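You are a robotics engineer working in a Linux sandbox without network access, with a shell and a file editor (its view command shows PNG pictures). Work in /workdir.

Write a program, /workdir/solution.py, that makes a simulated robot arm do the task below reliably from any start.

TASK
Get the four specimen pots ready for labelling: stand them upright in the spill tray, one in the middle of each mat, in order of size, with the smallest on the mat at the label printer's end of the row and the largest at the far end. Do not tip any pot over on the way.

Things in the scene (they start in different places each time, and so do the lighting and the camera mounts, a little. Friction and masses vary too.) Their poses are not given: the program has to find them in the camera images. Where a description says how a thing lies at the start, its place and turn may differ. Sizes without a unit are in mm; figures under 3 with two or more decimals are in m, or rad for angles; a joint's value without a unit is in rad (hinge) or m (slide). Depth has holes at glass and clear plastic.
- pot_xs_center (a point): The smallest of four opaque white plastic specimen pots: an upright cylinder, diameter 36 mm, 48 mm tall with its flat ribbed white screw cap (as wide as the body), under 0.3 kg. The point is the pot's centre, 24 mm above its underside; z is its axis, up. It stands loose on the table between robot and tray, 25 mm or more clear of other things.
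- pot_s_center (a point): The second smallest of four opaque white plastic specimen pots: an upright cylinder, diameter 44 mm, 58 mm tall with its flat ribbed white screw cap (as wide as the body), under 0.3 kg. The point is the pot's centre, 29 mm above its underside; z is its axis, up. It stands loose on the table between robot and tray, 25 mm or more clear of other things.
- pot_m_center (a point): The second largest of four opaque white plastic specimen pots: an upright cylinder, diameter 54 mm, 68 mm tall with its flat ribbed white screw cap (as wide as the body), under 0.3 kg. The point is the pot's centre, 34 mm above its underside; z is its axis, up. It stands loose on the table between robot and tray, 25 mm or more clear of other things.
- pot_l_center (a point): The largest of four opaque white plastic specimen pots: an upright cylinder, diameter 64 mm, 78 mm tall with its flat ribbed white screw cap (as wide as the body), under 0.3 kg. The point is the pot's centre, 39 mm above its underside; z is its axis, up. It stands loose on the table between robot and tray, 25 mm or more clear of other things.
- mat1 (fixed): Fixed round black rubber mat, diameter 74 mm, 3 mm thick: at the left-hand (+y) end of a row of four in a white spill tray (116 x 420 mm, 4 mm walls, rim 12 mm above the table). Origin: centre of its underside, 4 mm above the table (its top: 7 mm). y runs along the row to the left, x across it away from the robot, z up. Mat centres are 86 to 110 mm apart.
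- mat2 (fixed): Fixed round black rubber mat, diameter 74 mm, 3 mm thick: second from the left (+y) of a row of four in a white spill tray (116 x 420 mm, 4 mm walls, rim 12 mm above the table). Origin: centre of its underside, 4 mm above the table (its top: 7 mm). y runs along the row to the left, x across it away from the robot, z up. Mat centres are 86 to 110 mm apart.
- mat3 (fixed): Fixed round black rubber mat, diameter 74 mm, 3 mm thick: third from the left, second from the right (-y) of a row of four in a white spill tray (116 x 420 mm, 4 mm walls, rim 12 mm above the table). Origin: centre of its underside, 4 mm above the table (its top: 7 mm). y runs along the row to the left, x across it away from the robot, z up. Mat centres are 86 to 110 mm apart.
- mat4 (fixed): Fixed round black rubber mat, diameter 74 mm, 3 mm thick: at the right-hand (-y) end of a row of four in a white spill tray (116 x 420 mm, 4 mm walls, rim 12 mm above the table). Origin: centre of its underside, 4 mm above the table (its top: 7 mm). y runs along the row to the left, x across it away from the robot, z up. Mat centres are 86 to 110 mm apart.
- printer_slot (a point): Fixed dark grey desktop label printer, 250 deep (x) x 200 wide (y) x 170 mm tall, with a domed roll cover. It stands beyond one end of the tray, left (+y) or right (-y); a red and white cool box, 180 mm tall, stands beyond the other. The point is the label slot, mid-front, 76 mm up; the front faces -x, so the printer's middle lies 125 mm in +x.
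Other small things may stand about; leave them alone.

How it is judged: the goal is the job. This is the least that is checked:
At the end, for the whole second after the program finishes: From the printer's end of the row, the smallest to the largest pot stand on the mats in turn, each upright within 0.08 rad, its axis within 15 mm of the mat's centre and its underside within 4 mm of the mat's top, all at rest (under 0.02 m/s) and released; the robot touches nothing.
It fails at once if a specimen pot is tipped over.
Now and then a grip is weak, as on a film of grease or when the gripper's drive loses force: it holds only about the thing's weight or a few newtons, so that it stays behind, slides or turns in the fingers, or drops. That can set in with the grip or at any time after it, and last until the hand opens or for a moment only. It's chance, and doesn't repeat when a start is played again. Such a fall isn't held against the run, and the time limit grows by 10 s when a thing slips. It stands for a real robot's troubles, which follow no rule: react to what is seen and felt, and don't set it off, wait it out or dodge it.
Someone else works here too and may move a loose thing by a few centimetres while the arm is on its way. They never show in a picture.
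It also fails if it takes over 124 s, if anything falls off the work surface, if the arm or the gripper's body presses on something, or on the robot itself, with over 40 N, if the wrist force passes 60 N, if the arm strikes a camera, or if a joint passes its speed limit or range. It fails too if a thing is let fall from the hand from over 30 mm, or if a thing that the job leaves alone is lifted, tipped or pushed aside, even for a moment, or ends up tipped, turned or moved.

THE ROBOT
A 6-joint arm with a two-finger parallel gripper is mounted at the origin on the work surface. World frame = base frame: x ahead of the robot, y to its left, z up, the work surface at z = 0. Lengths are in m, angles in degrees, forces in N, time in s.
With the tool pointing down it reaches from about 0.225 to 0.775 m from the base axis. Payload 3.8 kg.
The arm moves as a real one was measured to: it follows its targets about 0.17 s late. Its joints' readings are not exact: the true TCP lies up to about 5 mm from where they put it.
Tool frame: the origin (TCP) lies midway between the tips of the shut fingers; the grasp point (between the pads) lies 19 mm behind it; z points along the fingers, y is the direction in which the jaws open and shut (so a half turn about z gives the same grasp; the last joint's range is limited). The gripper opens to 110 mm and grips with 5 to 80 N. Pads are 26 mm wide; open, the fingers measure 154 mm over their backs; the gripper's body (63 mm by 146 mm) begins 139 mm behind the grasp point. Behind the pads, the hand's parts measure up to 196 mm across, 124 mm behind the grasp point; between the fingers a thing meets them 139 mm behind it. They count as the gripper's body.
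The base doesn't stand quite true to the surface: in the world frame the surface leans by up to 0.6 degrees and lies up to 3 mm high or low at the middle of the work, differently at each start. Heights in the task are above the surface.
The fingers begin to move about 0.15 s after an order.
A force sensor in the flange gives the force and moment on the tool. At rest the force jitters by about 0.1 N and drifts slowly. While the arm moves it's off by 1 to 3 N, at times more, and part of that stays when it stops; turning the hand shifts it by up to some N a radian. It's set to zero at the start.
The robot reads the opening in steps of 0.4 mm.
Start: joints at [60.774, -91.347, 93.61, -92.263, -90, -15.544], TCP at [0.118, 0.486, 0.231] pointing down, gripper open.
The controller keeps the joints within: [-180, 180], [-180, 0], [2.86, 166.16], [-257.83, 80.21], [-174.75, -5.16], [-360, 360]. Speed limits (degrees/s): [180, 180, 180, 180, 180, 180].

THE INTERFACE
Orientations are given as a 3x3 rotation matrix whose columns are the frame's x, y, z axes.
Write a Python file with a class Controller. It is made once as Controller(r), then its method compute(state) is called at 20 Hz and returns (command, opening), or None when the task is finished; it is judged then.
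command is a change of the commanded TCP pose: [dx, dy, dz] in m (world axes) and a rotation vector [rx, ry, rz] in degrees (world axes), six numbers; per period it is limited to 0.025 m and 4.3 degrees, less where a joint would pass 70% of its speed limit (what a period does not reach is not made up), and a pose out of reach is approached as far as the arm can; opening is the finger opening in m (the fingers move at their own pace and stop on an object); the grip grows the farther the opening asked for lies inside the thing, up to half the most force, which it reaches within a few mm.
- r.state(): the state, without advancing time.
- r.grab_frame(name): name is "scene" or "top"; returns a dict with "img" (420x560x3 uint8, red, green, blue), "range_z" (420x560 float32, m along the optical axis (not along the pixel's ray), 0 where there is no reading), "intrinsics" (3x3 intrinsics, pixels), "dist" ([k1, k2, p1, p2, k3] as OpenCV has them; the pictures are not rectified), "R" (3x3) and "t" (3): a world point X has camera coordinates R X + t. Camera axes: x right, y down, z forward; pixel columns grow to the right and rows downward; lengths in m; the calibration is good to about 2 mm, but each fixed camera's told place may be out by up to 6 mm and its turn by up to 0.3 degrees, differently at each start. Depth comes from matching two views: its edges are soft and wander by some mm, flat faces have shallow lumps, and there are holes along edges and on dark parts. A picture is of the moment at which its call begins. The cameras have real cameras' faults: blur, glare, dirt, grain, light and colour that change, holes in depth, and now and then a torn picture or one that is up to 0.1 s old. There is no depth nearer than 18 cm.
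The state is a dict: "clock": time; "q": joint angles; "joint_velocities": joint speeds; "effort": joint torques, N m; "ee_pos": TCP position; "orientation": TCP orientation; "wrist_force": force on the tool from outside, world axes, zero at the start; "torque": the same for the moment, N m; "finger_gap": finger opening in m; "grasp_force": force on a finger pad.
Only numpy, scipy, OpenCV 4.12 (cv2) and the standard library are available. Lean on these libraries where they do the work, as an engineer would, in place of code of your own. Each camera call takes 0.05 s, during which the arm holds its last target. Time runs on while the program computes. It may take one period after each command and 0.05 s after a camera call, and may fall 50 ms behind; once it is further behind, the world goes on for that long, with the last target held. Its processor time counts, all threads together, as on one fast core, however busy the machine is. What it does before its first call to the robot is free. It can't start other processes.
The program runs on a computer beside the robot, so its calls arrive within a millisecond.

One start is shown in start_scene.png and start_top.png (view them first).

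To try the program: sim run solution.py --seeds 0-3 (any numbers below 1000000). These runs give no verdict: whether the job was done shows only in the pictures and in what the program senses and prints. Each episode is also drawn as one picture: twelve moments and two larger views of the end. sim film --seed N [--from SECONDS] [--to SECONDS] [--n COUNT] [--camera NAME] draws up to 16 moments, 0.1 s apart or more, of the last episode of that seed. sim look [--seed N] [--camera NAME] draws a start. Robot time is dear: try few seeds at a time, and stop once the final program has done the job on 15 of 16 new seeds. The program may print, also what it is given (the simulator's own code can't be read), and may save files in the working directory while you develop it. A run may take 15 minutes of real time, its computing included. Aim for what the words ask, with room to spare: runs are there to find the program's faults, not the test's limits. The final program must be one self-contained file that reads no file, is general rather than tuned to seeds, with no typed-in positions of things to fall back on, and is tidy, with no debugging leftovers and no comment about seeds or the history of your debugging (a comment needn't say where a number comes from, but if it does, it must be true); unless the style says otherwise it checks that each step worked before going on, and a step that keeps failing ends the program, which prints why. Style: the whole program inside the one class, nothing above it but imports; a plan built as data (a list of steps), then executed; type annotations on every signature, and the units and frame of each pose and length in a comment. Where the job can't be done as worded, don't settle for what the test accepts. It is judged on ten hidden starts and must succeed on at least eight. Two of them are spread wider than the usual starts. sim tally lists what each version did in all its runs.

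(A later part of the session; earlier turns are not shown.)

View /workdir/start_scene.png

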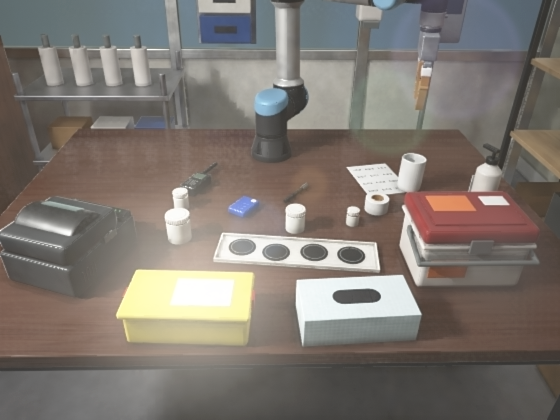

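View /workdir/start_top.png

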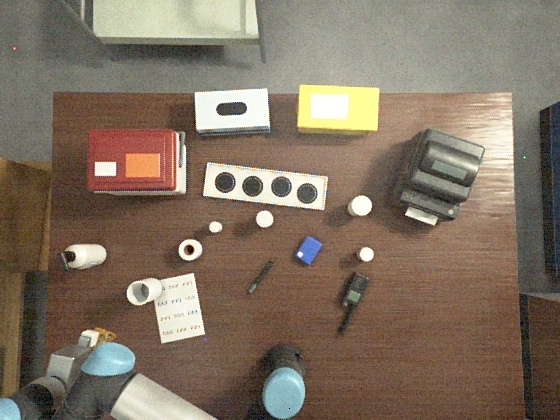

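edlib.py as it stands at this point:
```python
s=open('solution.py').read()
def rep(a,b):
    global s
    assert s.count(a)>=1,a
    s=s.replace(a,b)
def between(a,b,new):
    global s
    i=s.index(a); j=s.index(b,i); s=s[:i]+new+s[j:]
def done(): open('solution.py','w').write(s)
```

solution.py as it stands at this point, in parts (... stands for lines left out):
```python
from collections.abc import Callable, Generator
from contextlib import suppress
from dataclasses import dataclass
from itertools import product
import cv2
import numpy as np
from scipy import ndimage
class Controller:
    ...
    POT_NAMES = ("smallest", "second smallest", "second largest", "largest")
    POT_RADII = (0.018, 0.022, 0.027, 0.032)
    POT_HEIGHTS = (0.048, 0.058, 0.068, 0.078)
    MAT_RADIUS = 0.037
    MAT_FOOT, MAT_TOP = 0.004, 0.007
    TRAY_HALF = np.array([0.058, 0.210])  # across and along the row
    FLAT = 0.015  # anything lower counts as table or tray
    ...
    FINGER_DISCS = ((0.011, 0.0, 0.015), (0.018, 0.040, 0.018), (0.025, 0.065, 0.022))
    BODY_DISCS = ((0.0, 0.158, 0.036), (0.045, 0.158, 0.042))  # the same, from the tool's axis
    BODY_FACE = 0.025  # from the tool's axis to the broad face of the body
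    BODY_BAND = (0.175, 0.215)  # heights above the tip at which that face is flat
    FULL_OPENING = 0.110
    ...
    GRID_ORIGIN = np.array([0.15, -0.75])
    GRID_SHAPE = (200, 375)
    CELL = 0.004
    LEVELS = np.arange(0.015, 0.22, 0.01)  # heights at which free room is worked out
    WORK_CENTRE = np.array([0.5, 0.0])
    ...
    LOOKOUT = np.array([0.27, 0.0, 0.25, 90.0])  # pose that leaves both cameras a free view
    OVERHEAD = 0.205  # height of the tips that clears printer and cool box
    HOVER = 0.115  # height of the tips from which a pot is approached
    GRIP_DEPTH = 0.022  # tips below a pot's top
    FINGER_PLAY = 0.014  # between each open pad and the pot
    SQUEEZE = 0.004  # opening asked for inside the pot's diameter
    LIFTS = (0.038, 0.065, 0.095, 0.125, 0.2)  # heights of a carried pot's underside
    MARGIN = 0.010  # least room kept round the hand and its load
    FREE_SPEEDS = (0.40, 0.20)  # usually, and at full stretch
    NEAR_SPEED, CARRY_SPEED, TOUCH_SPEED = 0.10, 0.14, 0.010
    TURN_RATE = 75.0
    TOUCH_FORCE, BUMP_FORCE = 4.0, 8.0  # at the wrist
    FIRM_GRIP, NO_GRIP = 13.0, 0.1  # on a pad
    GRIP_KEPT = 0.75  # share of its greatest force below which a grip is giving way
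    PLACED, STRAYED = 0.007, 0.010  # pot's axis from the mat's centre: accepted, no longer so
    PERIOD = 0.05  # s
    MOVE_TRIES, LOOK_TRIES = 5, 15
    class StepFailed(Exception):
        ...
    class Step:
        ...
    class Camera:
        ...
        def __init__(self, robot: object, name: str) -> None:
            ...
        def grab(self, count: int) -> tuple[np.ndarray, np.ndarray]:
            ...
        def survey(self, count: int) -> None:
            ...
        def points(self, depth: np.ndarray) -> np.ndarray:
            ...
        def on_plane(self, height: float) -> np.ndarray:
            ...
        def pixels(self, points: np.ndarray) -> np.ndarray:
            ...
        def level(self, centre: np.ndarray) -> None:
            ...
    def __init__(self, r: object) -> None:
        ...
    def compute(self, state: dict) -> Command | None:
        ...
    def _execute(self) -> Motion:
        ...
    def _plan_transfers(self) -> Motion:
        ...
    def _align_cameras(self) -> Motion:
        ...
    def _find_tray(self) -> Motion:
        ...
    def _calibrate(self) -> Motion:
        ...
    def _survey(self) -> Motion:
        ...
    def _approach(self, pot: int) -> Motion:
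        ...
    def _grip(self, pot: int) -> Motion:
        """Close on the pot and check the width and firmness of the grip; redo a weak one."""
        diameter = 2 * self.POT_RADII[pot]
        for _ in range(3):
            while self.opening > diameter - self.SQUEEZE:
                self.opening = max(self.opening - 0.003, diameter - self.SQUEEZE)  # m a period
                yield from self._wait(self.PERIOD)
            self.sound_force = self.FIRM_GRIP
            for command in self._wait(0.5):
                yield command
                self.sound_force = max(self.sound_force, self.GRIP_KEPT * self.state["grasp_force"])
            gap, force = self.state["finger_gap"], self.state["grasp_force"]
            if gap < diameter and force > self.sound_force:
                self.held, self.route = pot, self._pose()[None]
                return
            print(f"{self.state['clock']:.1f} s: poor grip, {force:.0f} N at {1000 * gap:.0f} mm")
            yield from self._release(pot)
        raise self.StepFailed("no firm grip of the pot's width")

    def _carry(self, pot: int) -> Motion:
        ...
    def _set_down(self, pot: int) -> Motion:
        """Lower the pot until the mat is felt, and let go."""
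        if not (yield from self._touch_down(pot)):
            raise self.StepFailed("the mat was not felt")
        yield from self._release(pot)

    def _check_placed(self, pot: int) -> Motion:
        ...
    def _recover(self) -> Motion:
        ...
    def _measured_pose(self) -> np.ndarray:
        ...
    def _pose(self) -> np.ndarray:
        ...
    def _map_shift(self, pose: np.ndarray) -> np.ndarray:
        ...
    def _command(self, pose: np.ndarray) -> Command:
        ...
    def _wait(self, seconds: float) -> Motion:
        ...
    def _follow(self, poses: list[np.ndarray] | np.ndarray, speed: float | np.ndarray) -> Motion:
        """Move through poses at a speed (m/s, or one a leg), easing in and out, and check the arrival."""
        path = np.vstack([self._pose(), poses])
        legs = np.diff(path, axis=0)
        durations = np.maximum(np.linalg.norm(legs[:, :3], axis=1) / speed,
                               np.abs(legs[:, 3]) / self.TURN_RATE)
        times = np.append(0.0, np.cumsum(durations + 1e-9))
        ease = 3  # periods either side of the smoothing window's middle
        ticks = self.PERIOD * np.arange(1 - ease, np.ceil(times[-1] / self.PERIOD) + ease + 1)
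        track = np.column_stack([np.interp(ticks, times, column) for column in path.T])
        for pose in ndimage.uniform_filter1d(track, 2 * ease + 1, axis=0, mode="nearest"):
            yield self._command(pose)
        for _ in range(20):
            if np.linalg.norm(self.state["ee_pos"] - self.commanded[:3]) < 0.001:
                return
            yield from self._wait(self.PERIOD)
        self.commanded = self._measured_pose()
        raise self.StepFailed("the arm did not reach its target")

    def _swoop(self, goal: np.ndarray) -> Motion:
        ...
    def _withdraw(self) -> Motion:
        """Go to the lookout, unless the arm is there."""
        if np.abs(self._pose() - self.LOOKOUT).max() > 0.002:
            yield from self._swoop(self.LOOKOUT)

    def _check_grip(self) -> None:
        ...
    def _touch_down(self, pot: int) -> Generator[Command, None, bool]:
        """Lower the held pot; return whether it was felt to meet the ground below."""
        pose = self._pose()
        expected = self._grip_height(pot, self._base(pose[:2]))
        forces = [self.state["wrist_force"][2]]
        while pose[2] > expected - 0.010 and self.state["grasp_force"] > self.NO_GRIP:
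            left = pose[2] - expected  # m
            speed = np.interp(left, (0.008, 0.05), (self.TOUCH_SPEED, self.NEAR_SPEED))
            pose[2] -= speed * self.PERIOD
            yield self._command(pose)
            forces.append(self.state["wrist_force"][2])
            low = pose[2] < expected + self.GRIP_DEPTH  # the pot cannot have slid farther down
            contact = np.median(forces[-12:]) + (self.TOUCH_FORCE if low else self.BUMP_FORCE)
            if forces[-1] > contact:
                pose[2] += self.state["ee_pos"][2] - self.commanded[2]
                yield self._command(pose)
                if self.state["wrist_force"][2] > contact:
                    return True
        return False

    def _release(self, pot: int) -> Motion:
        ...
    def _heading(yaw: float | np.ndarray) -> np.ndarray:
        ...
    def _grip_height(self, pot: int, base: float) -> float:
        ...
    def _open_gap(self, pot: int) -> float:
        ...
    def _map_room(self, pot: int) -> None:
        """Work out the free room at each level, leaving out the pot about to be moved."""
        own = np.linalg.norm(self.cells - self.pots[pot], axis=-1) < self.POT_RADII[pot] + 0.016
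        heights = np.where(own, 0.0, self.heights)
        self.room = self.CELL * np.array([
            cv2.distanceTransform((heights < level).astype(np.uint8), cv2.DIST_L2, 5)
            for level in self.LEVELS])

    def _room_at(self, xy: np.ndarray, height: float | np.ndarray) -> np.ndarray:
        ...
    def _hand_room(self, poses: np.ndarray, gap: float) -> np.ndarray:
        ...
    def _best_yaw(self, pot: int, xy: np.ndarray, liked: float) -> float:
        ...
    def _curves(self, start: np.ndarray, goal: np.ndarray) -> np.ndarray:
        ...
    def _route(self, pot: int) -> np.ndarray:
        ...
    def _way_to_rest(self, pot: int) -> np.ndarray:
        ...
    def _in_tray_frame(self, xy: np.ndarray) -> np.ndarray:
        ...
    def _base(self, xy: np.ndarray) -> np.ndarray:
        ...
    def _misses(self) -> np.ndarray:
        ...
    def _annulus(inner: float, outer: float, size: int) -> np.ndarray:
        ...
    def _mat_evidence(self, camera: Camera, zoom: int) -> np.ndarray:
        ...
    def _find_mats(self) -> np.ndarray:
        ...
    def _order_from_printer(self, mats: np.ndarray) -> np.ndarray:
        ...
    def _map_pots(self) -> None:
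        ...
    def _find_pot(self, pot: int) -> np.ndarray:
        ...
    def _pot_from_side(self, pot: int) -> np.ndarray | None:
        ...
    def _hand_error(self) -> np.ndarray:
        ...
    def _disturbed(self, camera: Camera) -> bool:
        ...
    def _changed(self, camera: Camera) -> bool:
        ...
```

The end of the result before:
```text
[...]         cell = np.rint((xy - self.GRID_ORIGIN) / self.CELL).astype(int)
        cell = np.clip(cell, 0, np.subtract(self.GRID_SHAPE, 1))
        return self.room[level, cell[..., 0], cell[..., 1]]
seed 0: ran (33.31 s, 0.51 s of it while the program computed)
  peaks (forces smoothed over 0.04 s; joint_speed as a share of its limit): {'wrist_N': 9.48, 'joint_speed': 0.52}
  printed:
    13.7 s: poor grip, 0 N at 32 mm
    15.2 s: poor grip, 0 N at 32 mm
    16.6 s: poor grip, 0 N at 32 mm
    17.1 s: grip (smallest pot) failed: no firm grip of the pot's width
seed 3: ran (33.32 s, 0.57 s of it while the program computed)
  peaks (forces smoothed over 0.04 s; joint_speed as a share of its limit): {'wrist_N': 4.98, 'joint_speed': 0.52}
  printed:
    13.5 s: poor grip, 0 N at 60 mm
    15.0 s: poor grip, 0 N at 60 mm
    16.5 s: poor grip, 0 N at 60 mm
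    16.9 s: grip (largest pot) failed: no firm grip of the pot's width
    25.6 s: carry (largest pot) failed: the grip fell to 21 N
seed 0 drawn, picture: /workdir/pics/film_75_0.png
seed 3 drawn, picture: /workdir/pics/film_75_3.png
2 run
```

```bash
cd /workdir; cat > ed.py <<'E'
from edlib import *
rep('"""Move through poses at a speed (m/s, or one a leg), easing in and out, and check the arrival."""','"""Move smoothly through poses at a speed (m/s, or one a leg), and check the arrival."""')
rep('''            yield from self._release(pot)
        raise self.StepFailed("no firm''','''            yield from self._release(pot)
            if force < self.NO_GRIP:
                raise self.StepFailed("the pot is not between the fingers")
        raise self.StepFailed("no firm''')
rep('''        while pose[2] > expected - 0.010 and self''','''        lowest = expected - 0.010  # m
        while pose[2] > lowest and self''')
rep("self.POT_RADII[pot] + 0.016\n","self.POT_RADII[pot] + 0.016\n")
rep('''        """Work out the free room at each level, leaving out the pot about to be moved."""''','''        """Work out the free room (m) at each level, leaving out the pot about to be moved."""''')
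rep("self.commanded[:3]) < 0.001:","self.commanded[:3]) < 0.001:  # m")
rep("self.LOOKOUT).max() > 0.002:","self.LOOKOUT).max() > 0.002:  # m or degrees")
done()
E
python3 ed.py; cat solution.py > inj.py; cat >> inj.py <<'E'

_B=Controller
class Controller(_B):
    n=0
    def _best_yaw(s,pot,xy,liked):
        return liked if s.n==1 else super()._best_yaw(pot,xy,liked)
    def _approach(s,pot):
        s.n+=1
        if s.n==1: s.pots[pot]+=(0.026,0.0)
        yield from super()._approach(pot)
    def compute(s,st):
        return None if st['clock']>22 else super().compute(st)
E
sim run inj.py --seeds 0,3
```

```text
seed 0: ran (23.33 s, 0.48 s of it while the program computed)
  peaks (forces smoothed over 0.04 s; joint_speed as a share of its limit): {'wrist_N': 16.52, 'joint_speed': 0.52}
  printed:
    12.0 s: approach (smallest pot) failed: the fingers met something on the way down
seed 3: ran (23.34 s, 0.49 s of it while the program computed)
  peaks (forces smoothed over 0.04 s; joint_speed as a share of its limit): {'wrist_N': 16.81, 'joint_speed': 0.52}
  printed:
    12.2 s: approach (largest pot) failed: the fingers met something on the way down
seed 0 drawn, picture: /workdir/pics/film_77_0.png
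seed 3 drawn, picture: /workdir/pics/film_77_3.png
2 run
```

```bash
cd /workdir; md5sum solution.py; sim run solution.py --seeds 5000-5007 | tee f1.txt
```

```text
55dfe02aba2c65119d25dda6f4abd226  solution.py
seed 5000: ran (79.01 s, 0.71 s of it while the program computed)
  peaks (forces smoothed over 0.04 s; joint_speed as a share of its limit): {'wrist_N': 11.91, 'joint_speed': 0.52}; upsets: ['pot_xs was moved 32 mm at 4.2 s']
  printed:
    27.6 s: carry (largest pot) failed: the grip fell to 22 N
    Done; pots stand [3.1 2.1 0.5 1.9] mm from their mats' centres
seed 5001: ran (66.83 s, 0.62 s of it while the program computed)
  peaks (forces smoothed over 0.04 s; joint_speed as a share of its limit): {'wrist_N': 14.0, 'joint_speed': 0.52}
  printed:
    13.0 s: poor grip, 1 N at 36 mm
    Done; pots stand [0.5 1.9 0.9 1.5] mm from their mats' centres
seed 5002: ran (83.11 s, 0.66 s of it while the program computed)
  peaks (forces smoothed over 0.04 s; joint_speed as a share of its limit): {'wrist_N': 14.87, 'joint_speed': 0.52}; upsets: ['pot_xs was moved 31 mm at 15.5 s']
  printed:
    15.5 s: carry (largest pot) failed: something has been moved
    Done; pots stand [3.  2.  0.6 0.8] mm from their mats' centres
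seed 5003: ran (67.95 s, 0.65 s of it while the program computed)
  peaks (forces smoothed over 0.04 s; joint_speed as a share of its limit): {'wrist_N': 10.34, 'joint_speed': 0.52}; upsets: ['pot_xs was moved 25 mm at 4.5 s']
  printed:
    Done; pots stand [2.3 2.  1.3 2. ] mm from their mats' centres
seed 5004: ran (69.44 s, 0.59 s of it while the program computed)
  peaks (forces smoothed over 0.04 s; joint_speed as a share of its limit): {'wrist_N': 11.53, 'joint_speed': 0.53}
  printed:
    40.2 s: poor grip, 14 N at 51 mm
    Done; pots stand [4.5 4.9 2.2 0.2] mm from their mats' centres
seed 5005: ran (69.36 s, 0.66 s of it while the program computed)
  peaks (forces smoothed over 0.04 s; joint_speed as a share of its limit): {'wrist_N': 15.2, 'joint_speed': 0.59}
  printed:
    Done; pots stand [2.1 2.2 0.2 1.3] mm from their mats' centres
seed 5006: ran (66.85 s, 0.6 s of it while the program computed)
  peaks (forces smoothed over 0.04 s; joint_speed as a share of its limit): {'wrist_N': 14.76, 'joint_speed': 0.52}
  printed:
    Done; pots stand [2.3 1.8 0.5 3.3] mm from their mats' centres
seed 5007: ran (66.0 s, 0.65 s of it while the program computed)
  peaks (forces smoothed over 0.04 s; joint_speed as a share of its limit): {'wrist_N': 14.22, 'joint_speed': 0.52}
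  printed:
    Done; pots stand [3.5 0.8 2.1 2.8] mm from their mats' centres
seed 5000 drawn, picture: /workdir/pics/film_85_5000.png
seed 5001 drawn, picture: /workdir/pics/film_85_5001.png
seed 5002 drawn, picture: /workdir/pics/film_85_5002.png
seed 5003 drawn, picture: /workdir/pics/film_85_5003.png
seed 5004 drawn, picture: /workdir/pics/film_85_5004.png
seed 5005 drawn, picture: /workdir/pics/film_85_5005.png
seed 5006 drawn, picture: /workdir/pics/film_85_5006.png
seed 5007 drawn, picture: /workdir/pics/film_85_5007.png
8 run
```

```bash
cd /workdir; sim run solution.py --seeds 5008-5015 | tee f2.txt | grep -v drawn; python3 - <<'E'
import cv2,glob,numpy as np
im=[]
for s in range(5000,5016):
    a=cv2.imread(glob.glob(f'pics/film_*_{s}.png')[0])[675+70:675+340,50:560]
    im.append(cv2.putText(a.copy(),str(s),(4,18),0,.6,(0,255,0),2))
cv2.imwrite('m.png',np.vstack([np.hstack(im[i:i+4]) for i in range(0,16,4)]))
E
```

View /workdir/m.png

```text
seed 5008: ran (73.01 s, 0.61 s of it while the program computed)
  peaks (forces smoothed over 0.04 s; joint_speed as a share of its limit): {'wrist_N': 13.42, 'joint_speed': 0.52}
  printed:
    Done; pots stand [2.1 1.5 1.2 2.6] mm from their mats' centres
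seed 5009: ran (70.48 s, 0.68 s of it while the program computed)
  peaks (forces smoothed over 0.04 s; joint_speed as a share of its limit): {'wrist_N': 12.02, 'joint_speed': 0.57}; upsets: ['pot_xs was moved 29 mm at 50.5 s']
  printed:
    51.4 s: approach (smallest pot) failed: something has been moved
    Done; pots stand [2.9 2.9 1.  0.7] mm from their mats' centres
seed 5010: ran (82.29 s, 0.74 s of it while the program computed)
  peaks (forces smoothed over 0.04 s; joint_speed as a share of its limit): {'wrist_N': 14.91, 'joint_speed': 0.57}; upsets: ['pot_xs was moved 34 mm at 36.2 s']
  printed:
    36.8 s: approach (second largest pot) failed: something has been moved
    60.1 s: poor grip, 6 N at 34 mm
    61.6 s: poor grip, 2 N at 35 mm
    63.1 s: poor grip, 1 N at 35 mm
    63.5 s: grip (smallest pot) failed: no firm grip of the pot's width
    Done; pots stand [5.3 0.9 1.4 2. ] mm from their mats' centres
seed 5011: ran (72.47 s, 0.67 s of it while the program computed)
  peaks (forces smoothed over 0.04 s; joint_speed as a share of its limit): {'wrist_N': 11.97, 'joint_speed': 0.52}
  printed:
    Done; pots stand [2.5 1.5 3.2 1.6] mm from their mats' centres
seed 5012: ran (77.96 s, 0.66 s of it while the program computed)
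  peaks (forces smoothed over 0.04 s; joint_speed as a share of its limit): {'wrist_N': 11.66, 'joint_speed': 0.52}
  printed:
    13.5 s: poor grip, 1 N at 43 mm
    15.4 s: carry (second smallest pot) failed: the grip fell to 6 N
    Done; pots stand [3.6 3.  2.  2.3] mm from their mats' centres
seed 5013: ran (68.58 s, 0.62 s of it while the program computed)
  peaks (forces smoothed over 0.04 s; joint_speed as a share of its limit): {'wrist_N': 15.59, 'joint_speed': 0.57}; upsets: ['pot_xs was moved 25 mm at 6.2 s']
  printed:
    Done; pots stand [1.1 0.9 0.8 2.5] mm from their mats' centres
seed 5014: ran (66.15 s, 0.6 s of it while the program computed)
  peaks (forces smoothed over 0.04 s; joint_speed as a share of its limit): {'wrist_N': 15.37, 'joint_speed': 0.52}
  printed:
    Done; pots stand [2.5 1.6 1.1 1.1] mm from their mats' centres
seed 5015: ran (76.68 s, 0.68 s of it while the program computed)
  peaks (forces smoothed over 0.04 s; joint_speed as a share of its limit): {'wrist_N': 10.27, 'joint_speed': 0.58}; upsets: ['pot_xs was moved 31 mm at 22.8 s']
  printed:
    23.5 s: approach (smallest pot) failed: something has been moved
    31.6 s: poor grip, 3 N at 35 mm
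    Done; pots stand [1.3 2.6 2.2 3.4] mm from their mats' centres
8 run
```

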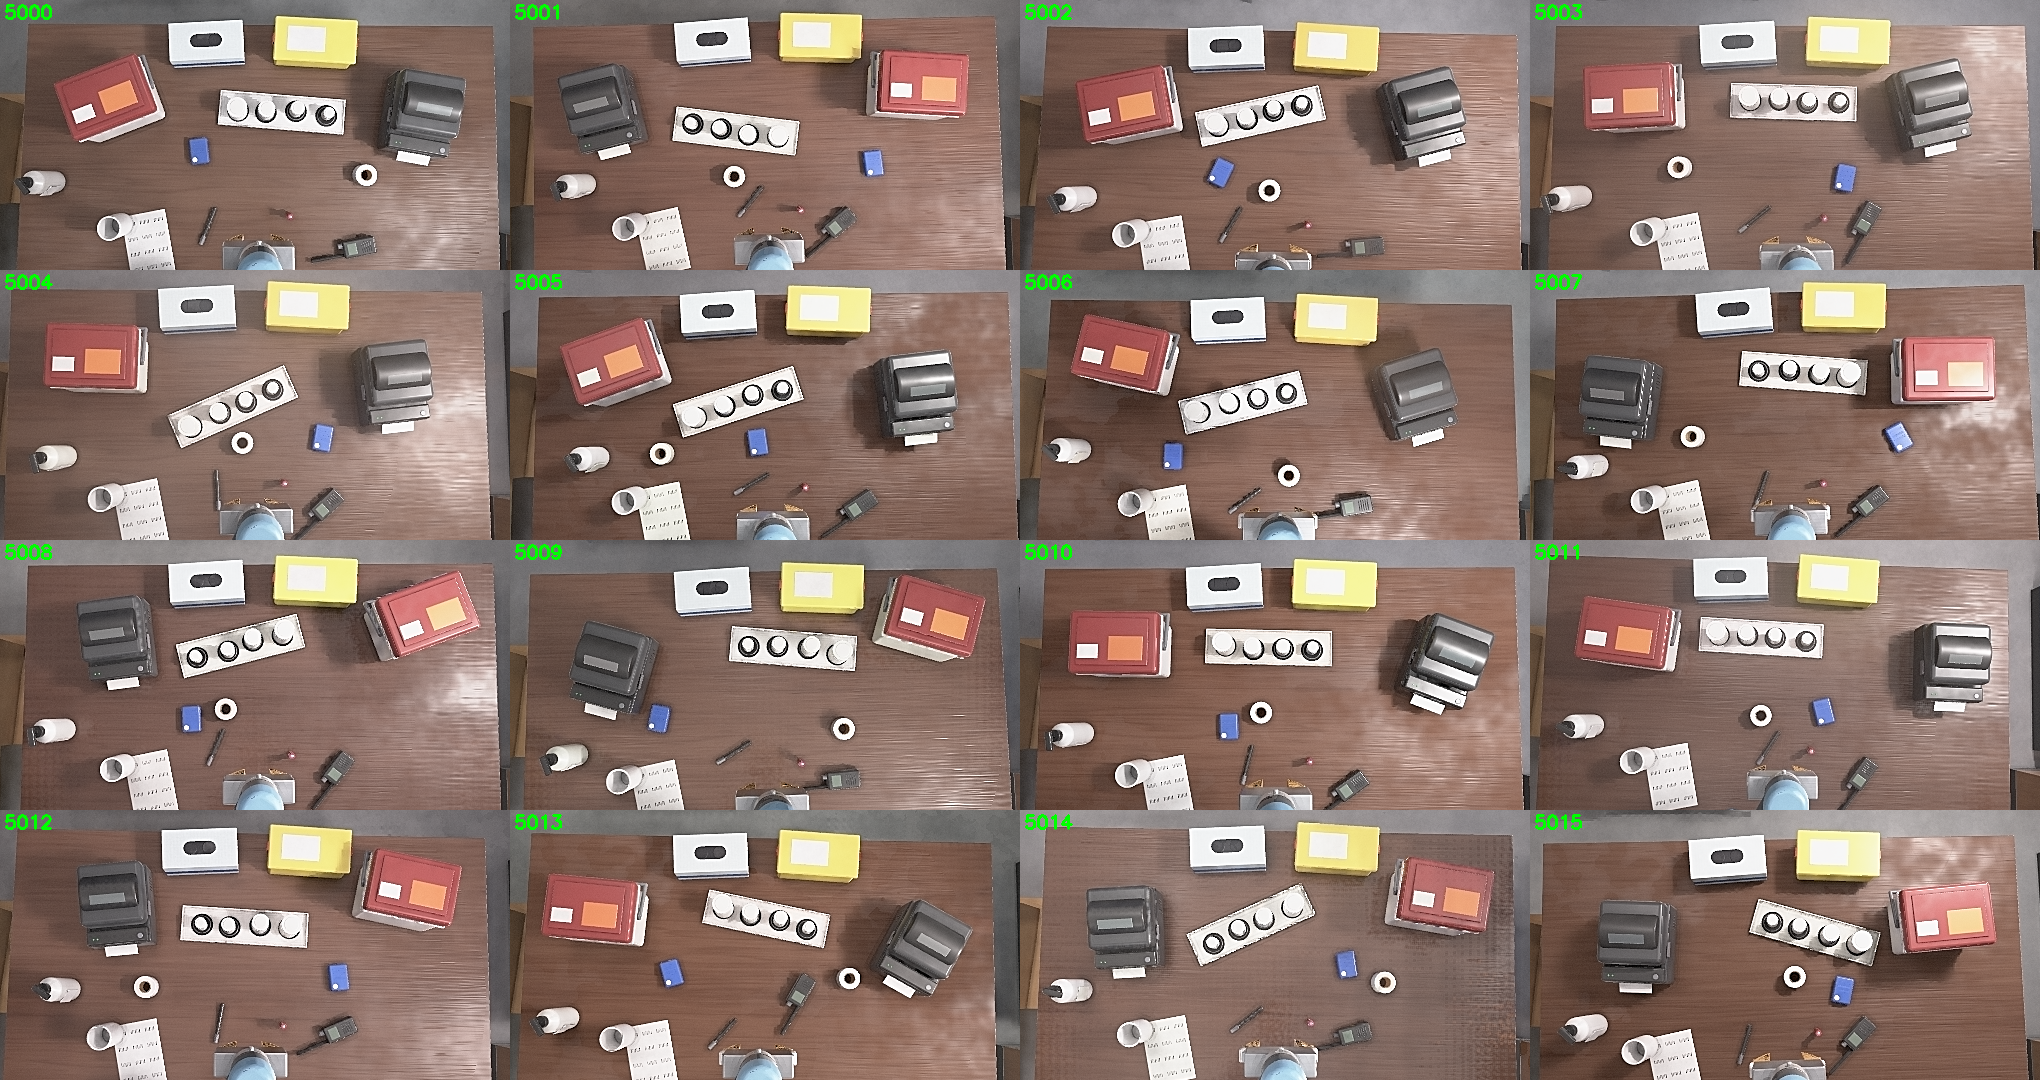

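```bash
cd /workdir; python3 - <<'E'
import cv2,glob,numpy as np
im=[]
for s in range(5000,5016):
    f=cv2.imread(glob.glob(f'pics/film_*_{s}.png')[0]); a=f[60:200,0:300]; b=f[510:650,900:1200]
    im.append(cv2.resize(np.clip(cv2.absdiff(a,b).astype(int)*3,0,255).astype(np.uint8),None,fx=1.6,fy=1.6))
cv2.imwrite('m.png',np.vstack([np.hstack(im[i:i+4]) for i in range(0,16,4)]))
E
sim film --seed 5012 --from 14.8 --to 18.5 --n 12 --camera scene | tee fl.txt; cp $(grep -o '/workdir/pics/.*png' fl.txt) m2.png; sim tally | tail -30; md5sum solution.py; grep -n -i "seed\|debug" solution.py
```

View /workdir/m.png

View /workdir/m2.png

```text
picture: /workdir/pics/part_0_5012.png
version 1, probe.py: 9 runs, on seeds 0-7,11; peak wrist force 0 N, highest fall 0 mm, largest shift of a thing to be left alone 0 mm
version 2, probe2.py: 2 runs, on seeds 3,6; peak wrist force 1 N, highest fall 0 mm, largest shift of a thing to be left alone 0 mm
version 3, dev.py: 4 runs, on seeds 0-3; peak wrist force 2 N, highest fall 0 mm, largest shift of a thing to be left alone 0 mm
version 4, dev.py: 4 runs, on seeds 0-3; peak wrist force 17 N, highest fall 0 mm, largest shift of a thing to be left alone 0 mm
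version 5, dev.py: 8 runs, on seeds 1,3-9; peak wrist force 17 N, highest fall 0 mm, largest shift of a thing to be left alone 0 mm
version 6, dev.py: 6 runs, on seeds 1,3-7; peak wrist force 19 N, highest fall 13 mm, largest shift of a thing to be left alone 0 mm
version 7, dev.py: 8 runs, on seeds 7,10-16; peak wrist force 18 N, highest fall 14 mm, largest shift of a thing to be left alone 0 mm
version 8, probe.py: 24 runs, on seeds 105-107,115-118,123-128,133-135,139-146; peak wrist force 0 N, highest fall 0 mm, largest shift of a thing to be left alone 0 mm
version 9, dev.py: 8 runs, on seeds 11,20-23,106,116,141; peak wrist force 17 N, highest fall 0 mm, largest shift of a thing to be left alone 0 mm
version 10, inj.py: 2 runs, on seeds 0,3; peak wrist force 10 N, highest fall 0 mm, largest shift of a thing to be left alone 0 mm
version 11, inj.py: 2 runs, on seeds 0,3; peak wrist force 17 N, highest fall 0 mm, largest shift of a thing to be left alone 0 mm
version 12, solution.py as it stands: 16 runs, on seeds 5000-5015; peak wrist force 16 N, highest fall 0 mm, largest shift of a thing to be left alone 0 mm
55dfe02aba2c65119d25dda6f4abd226  solution.py
```

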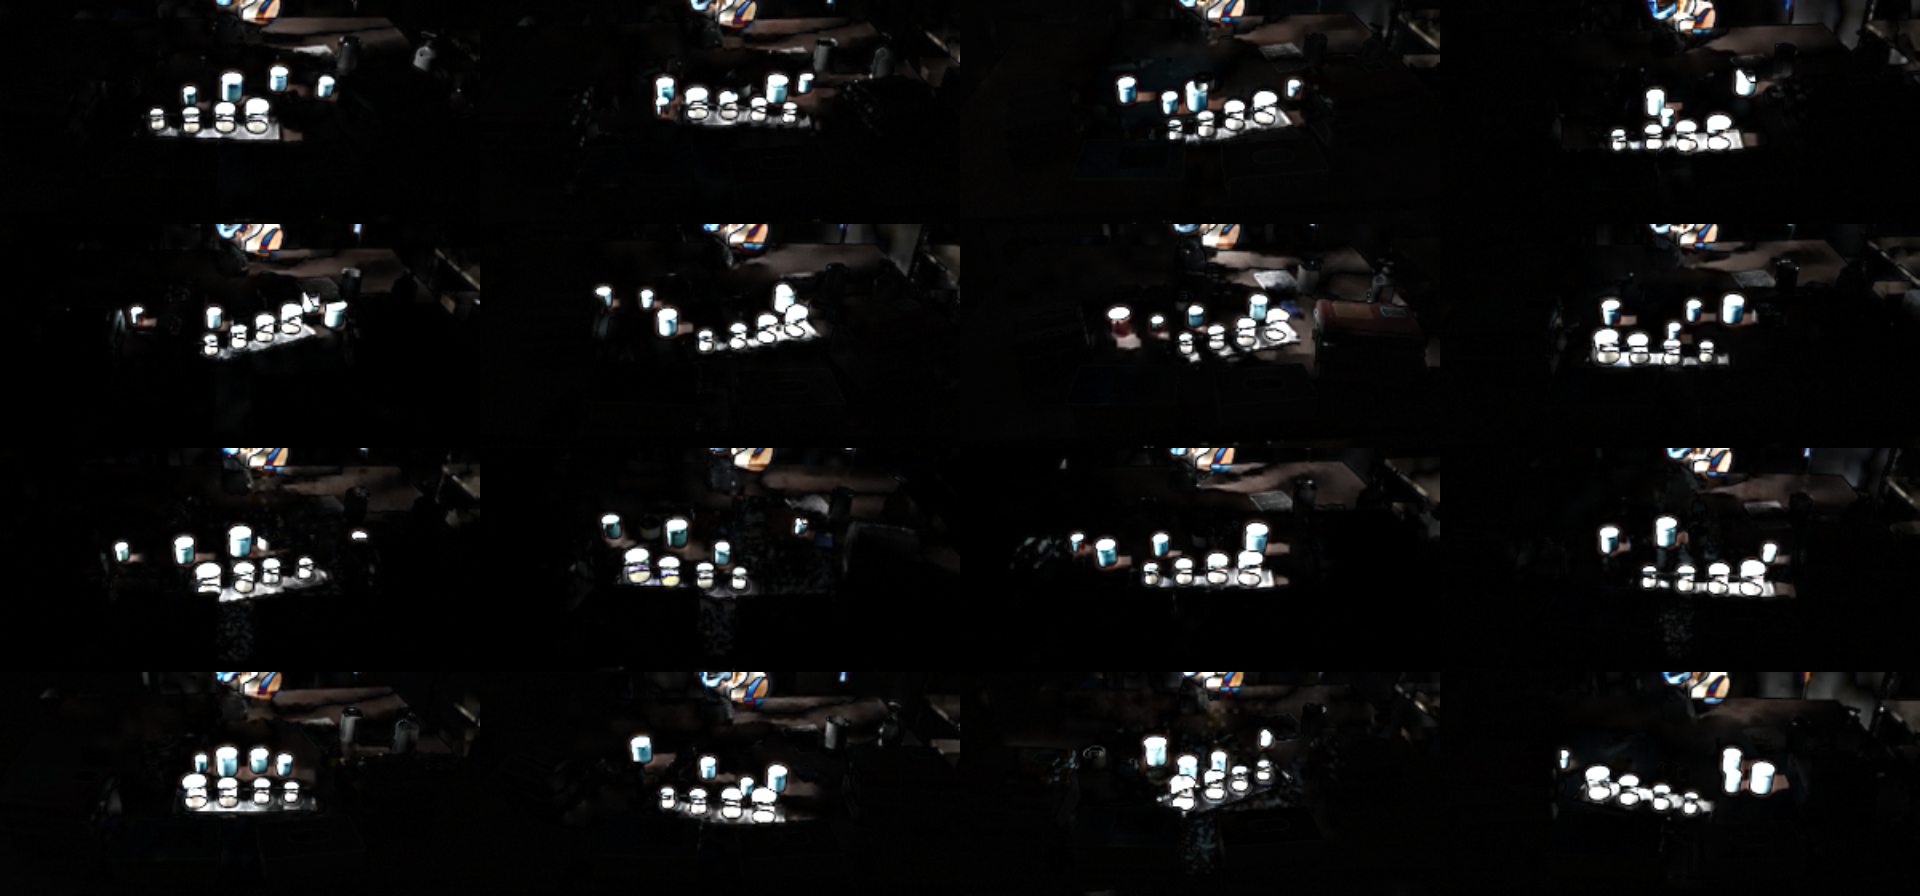

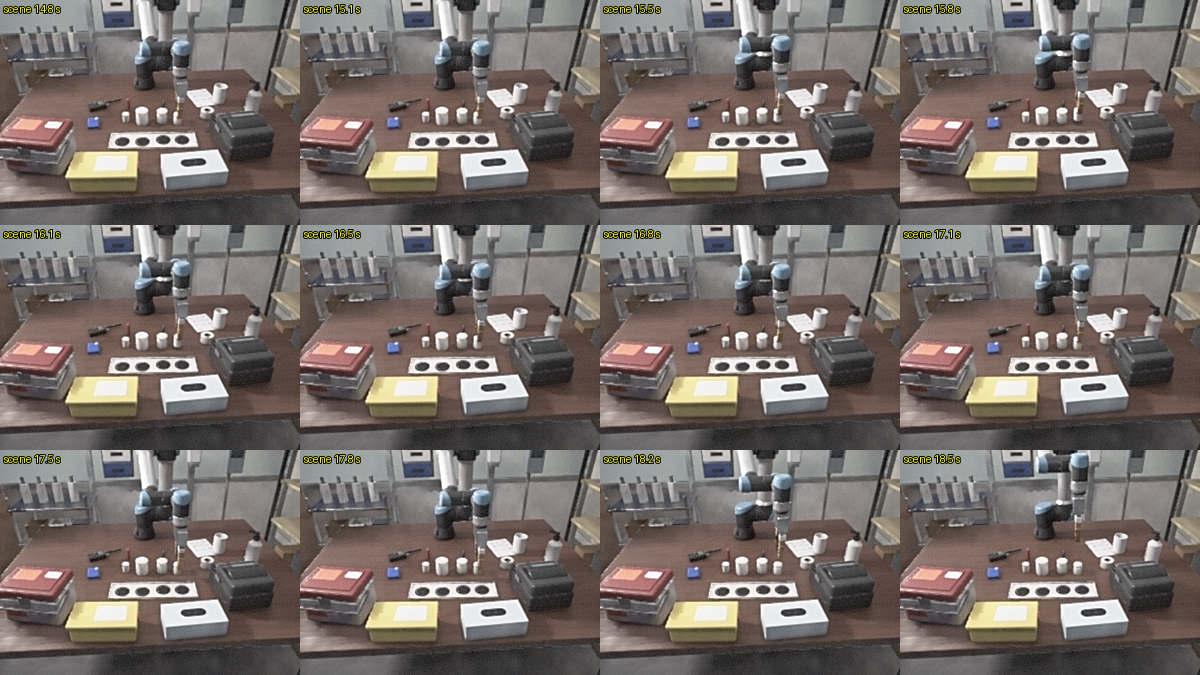

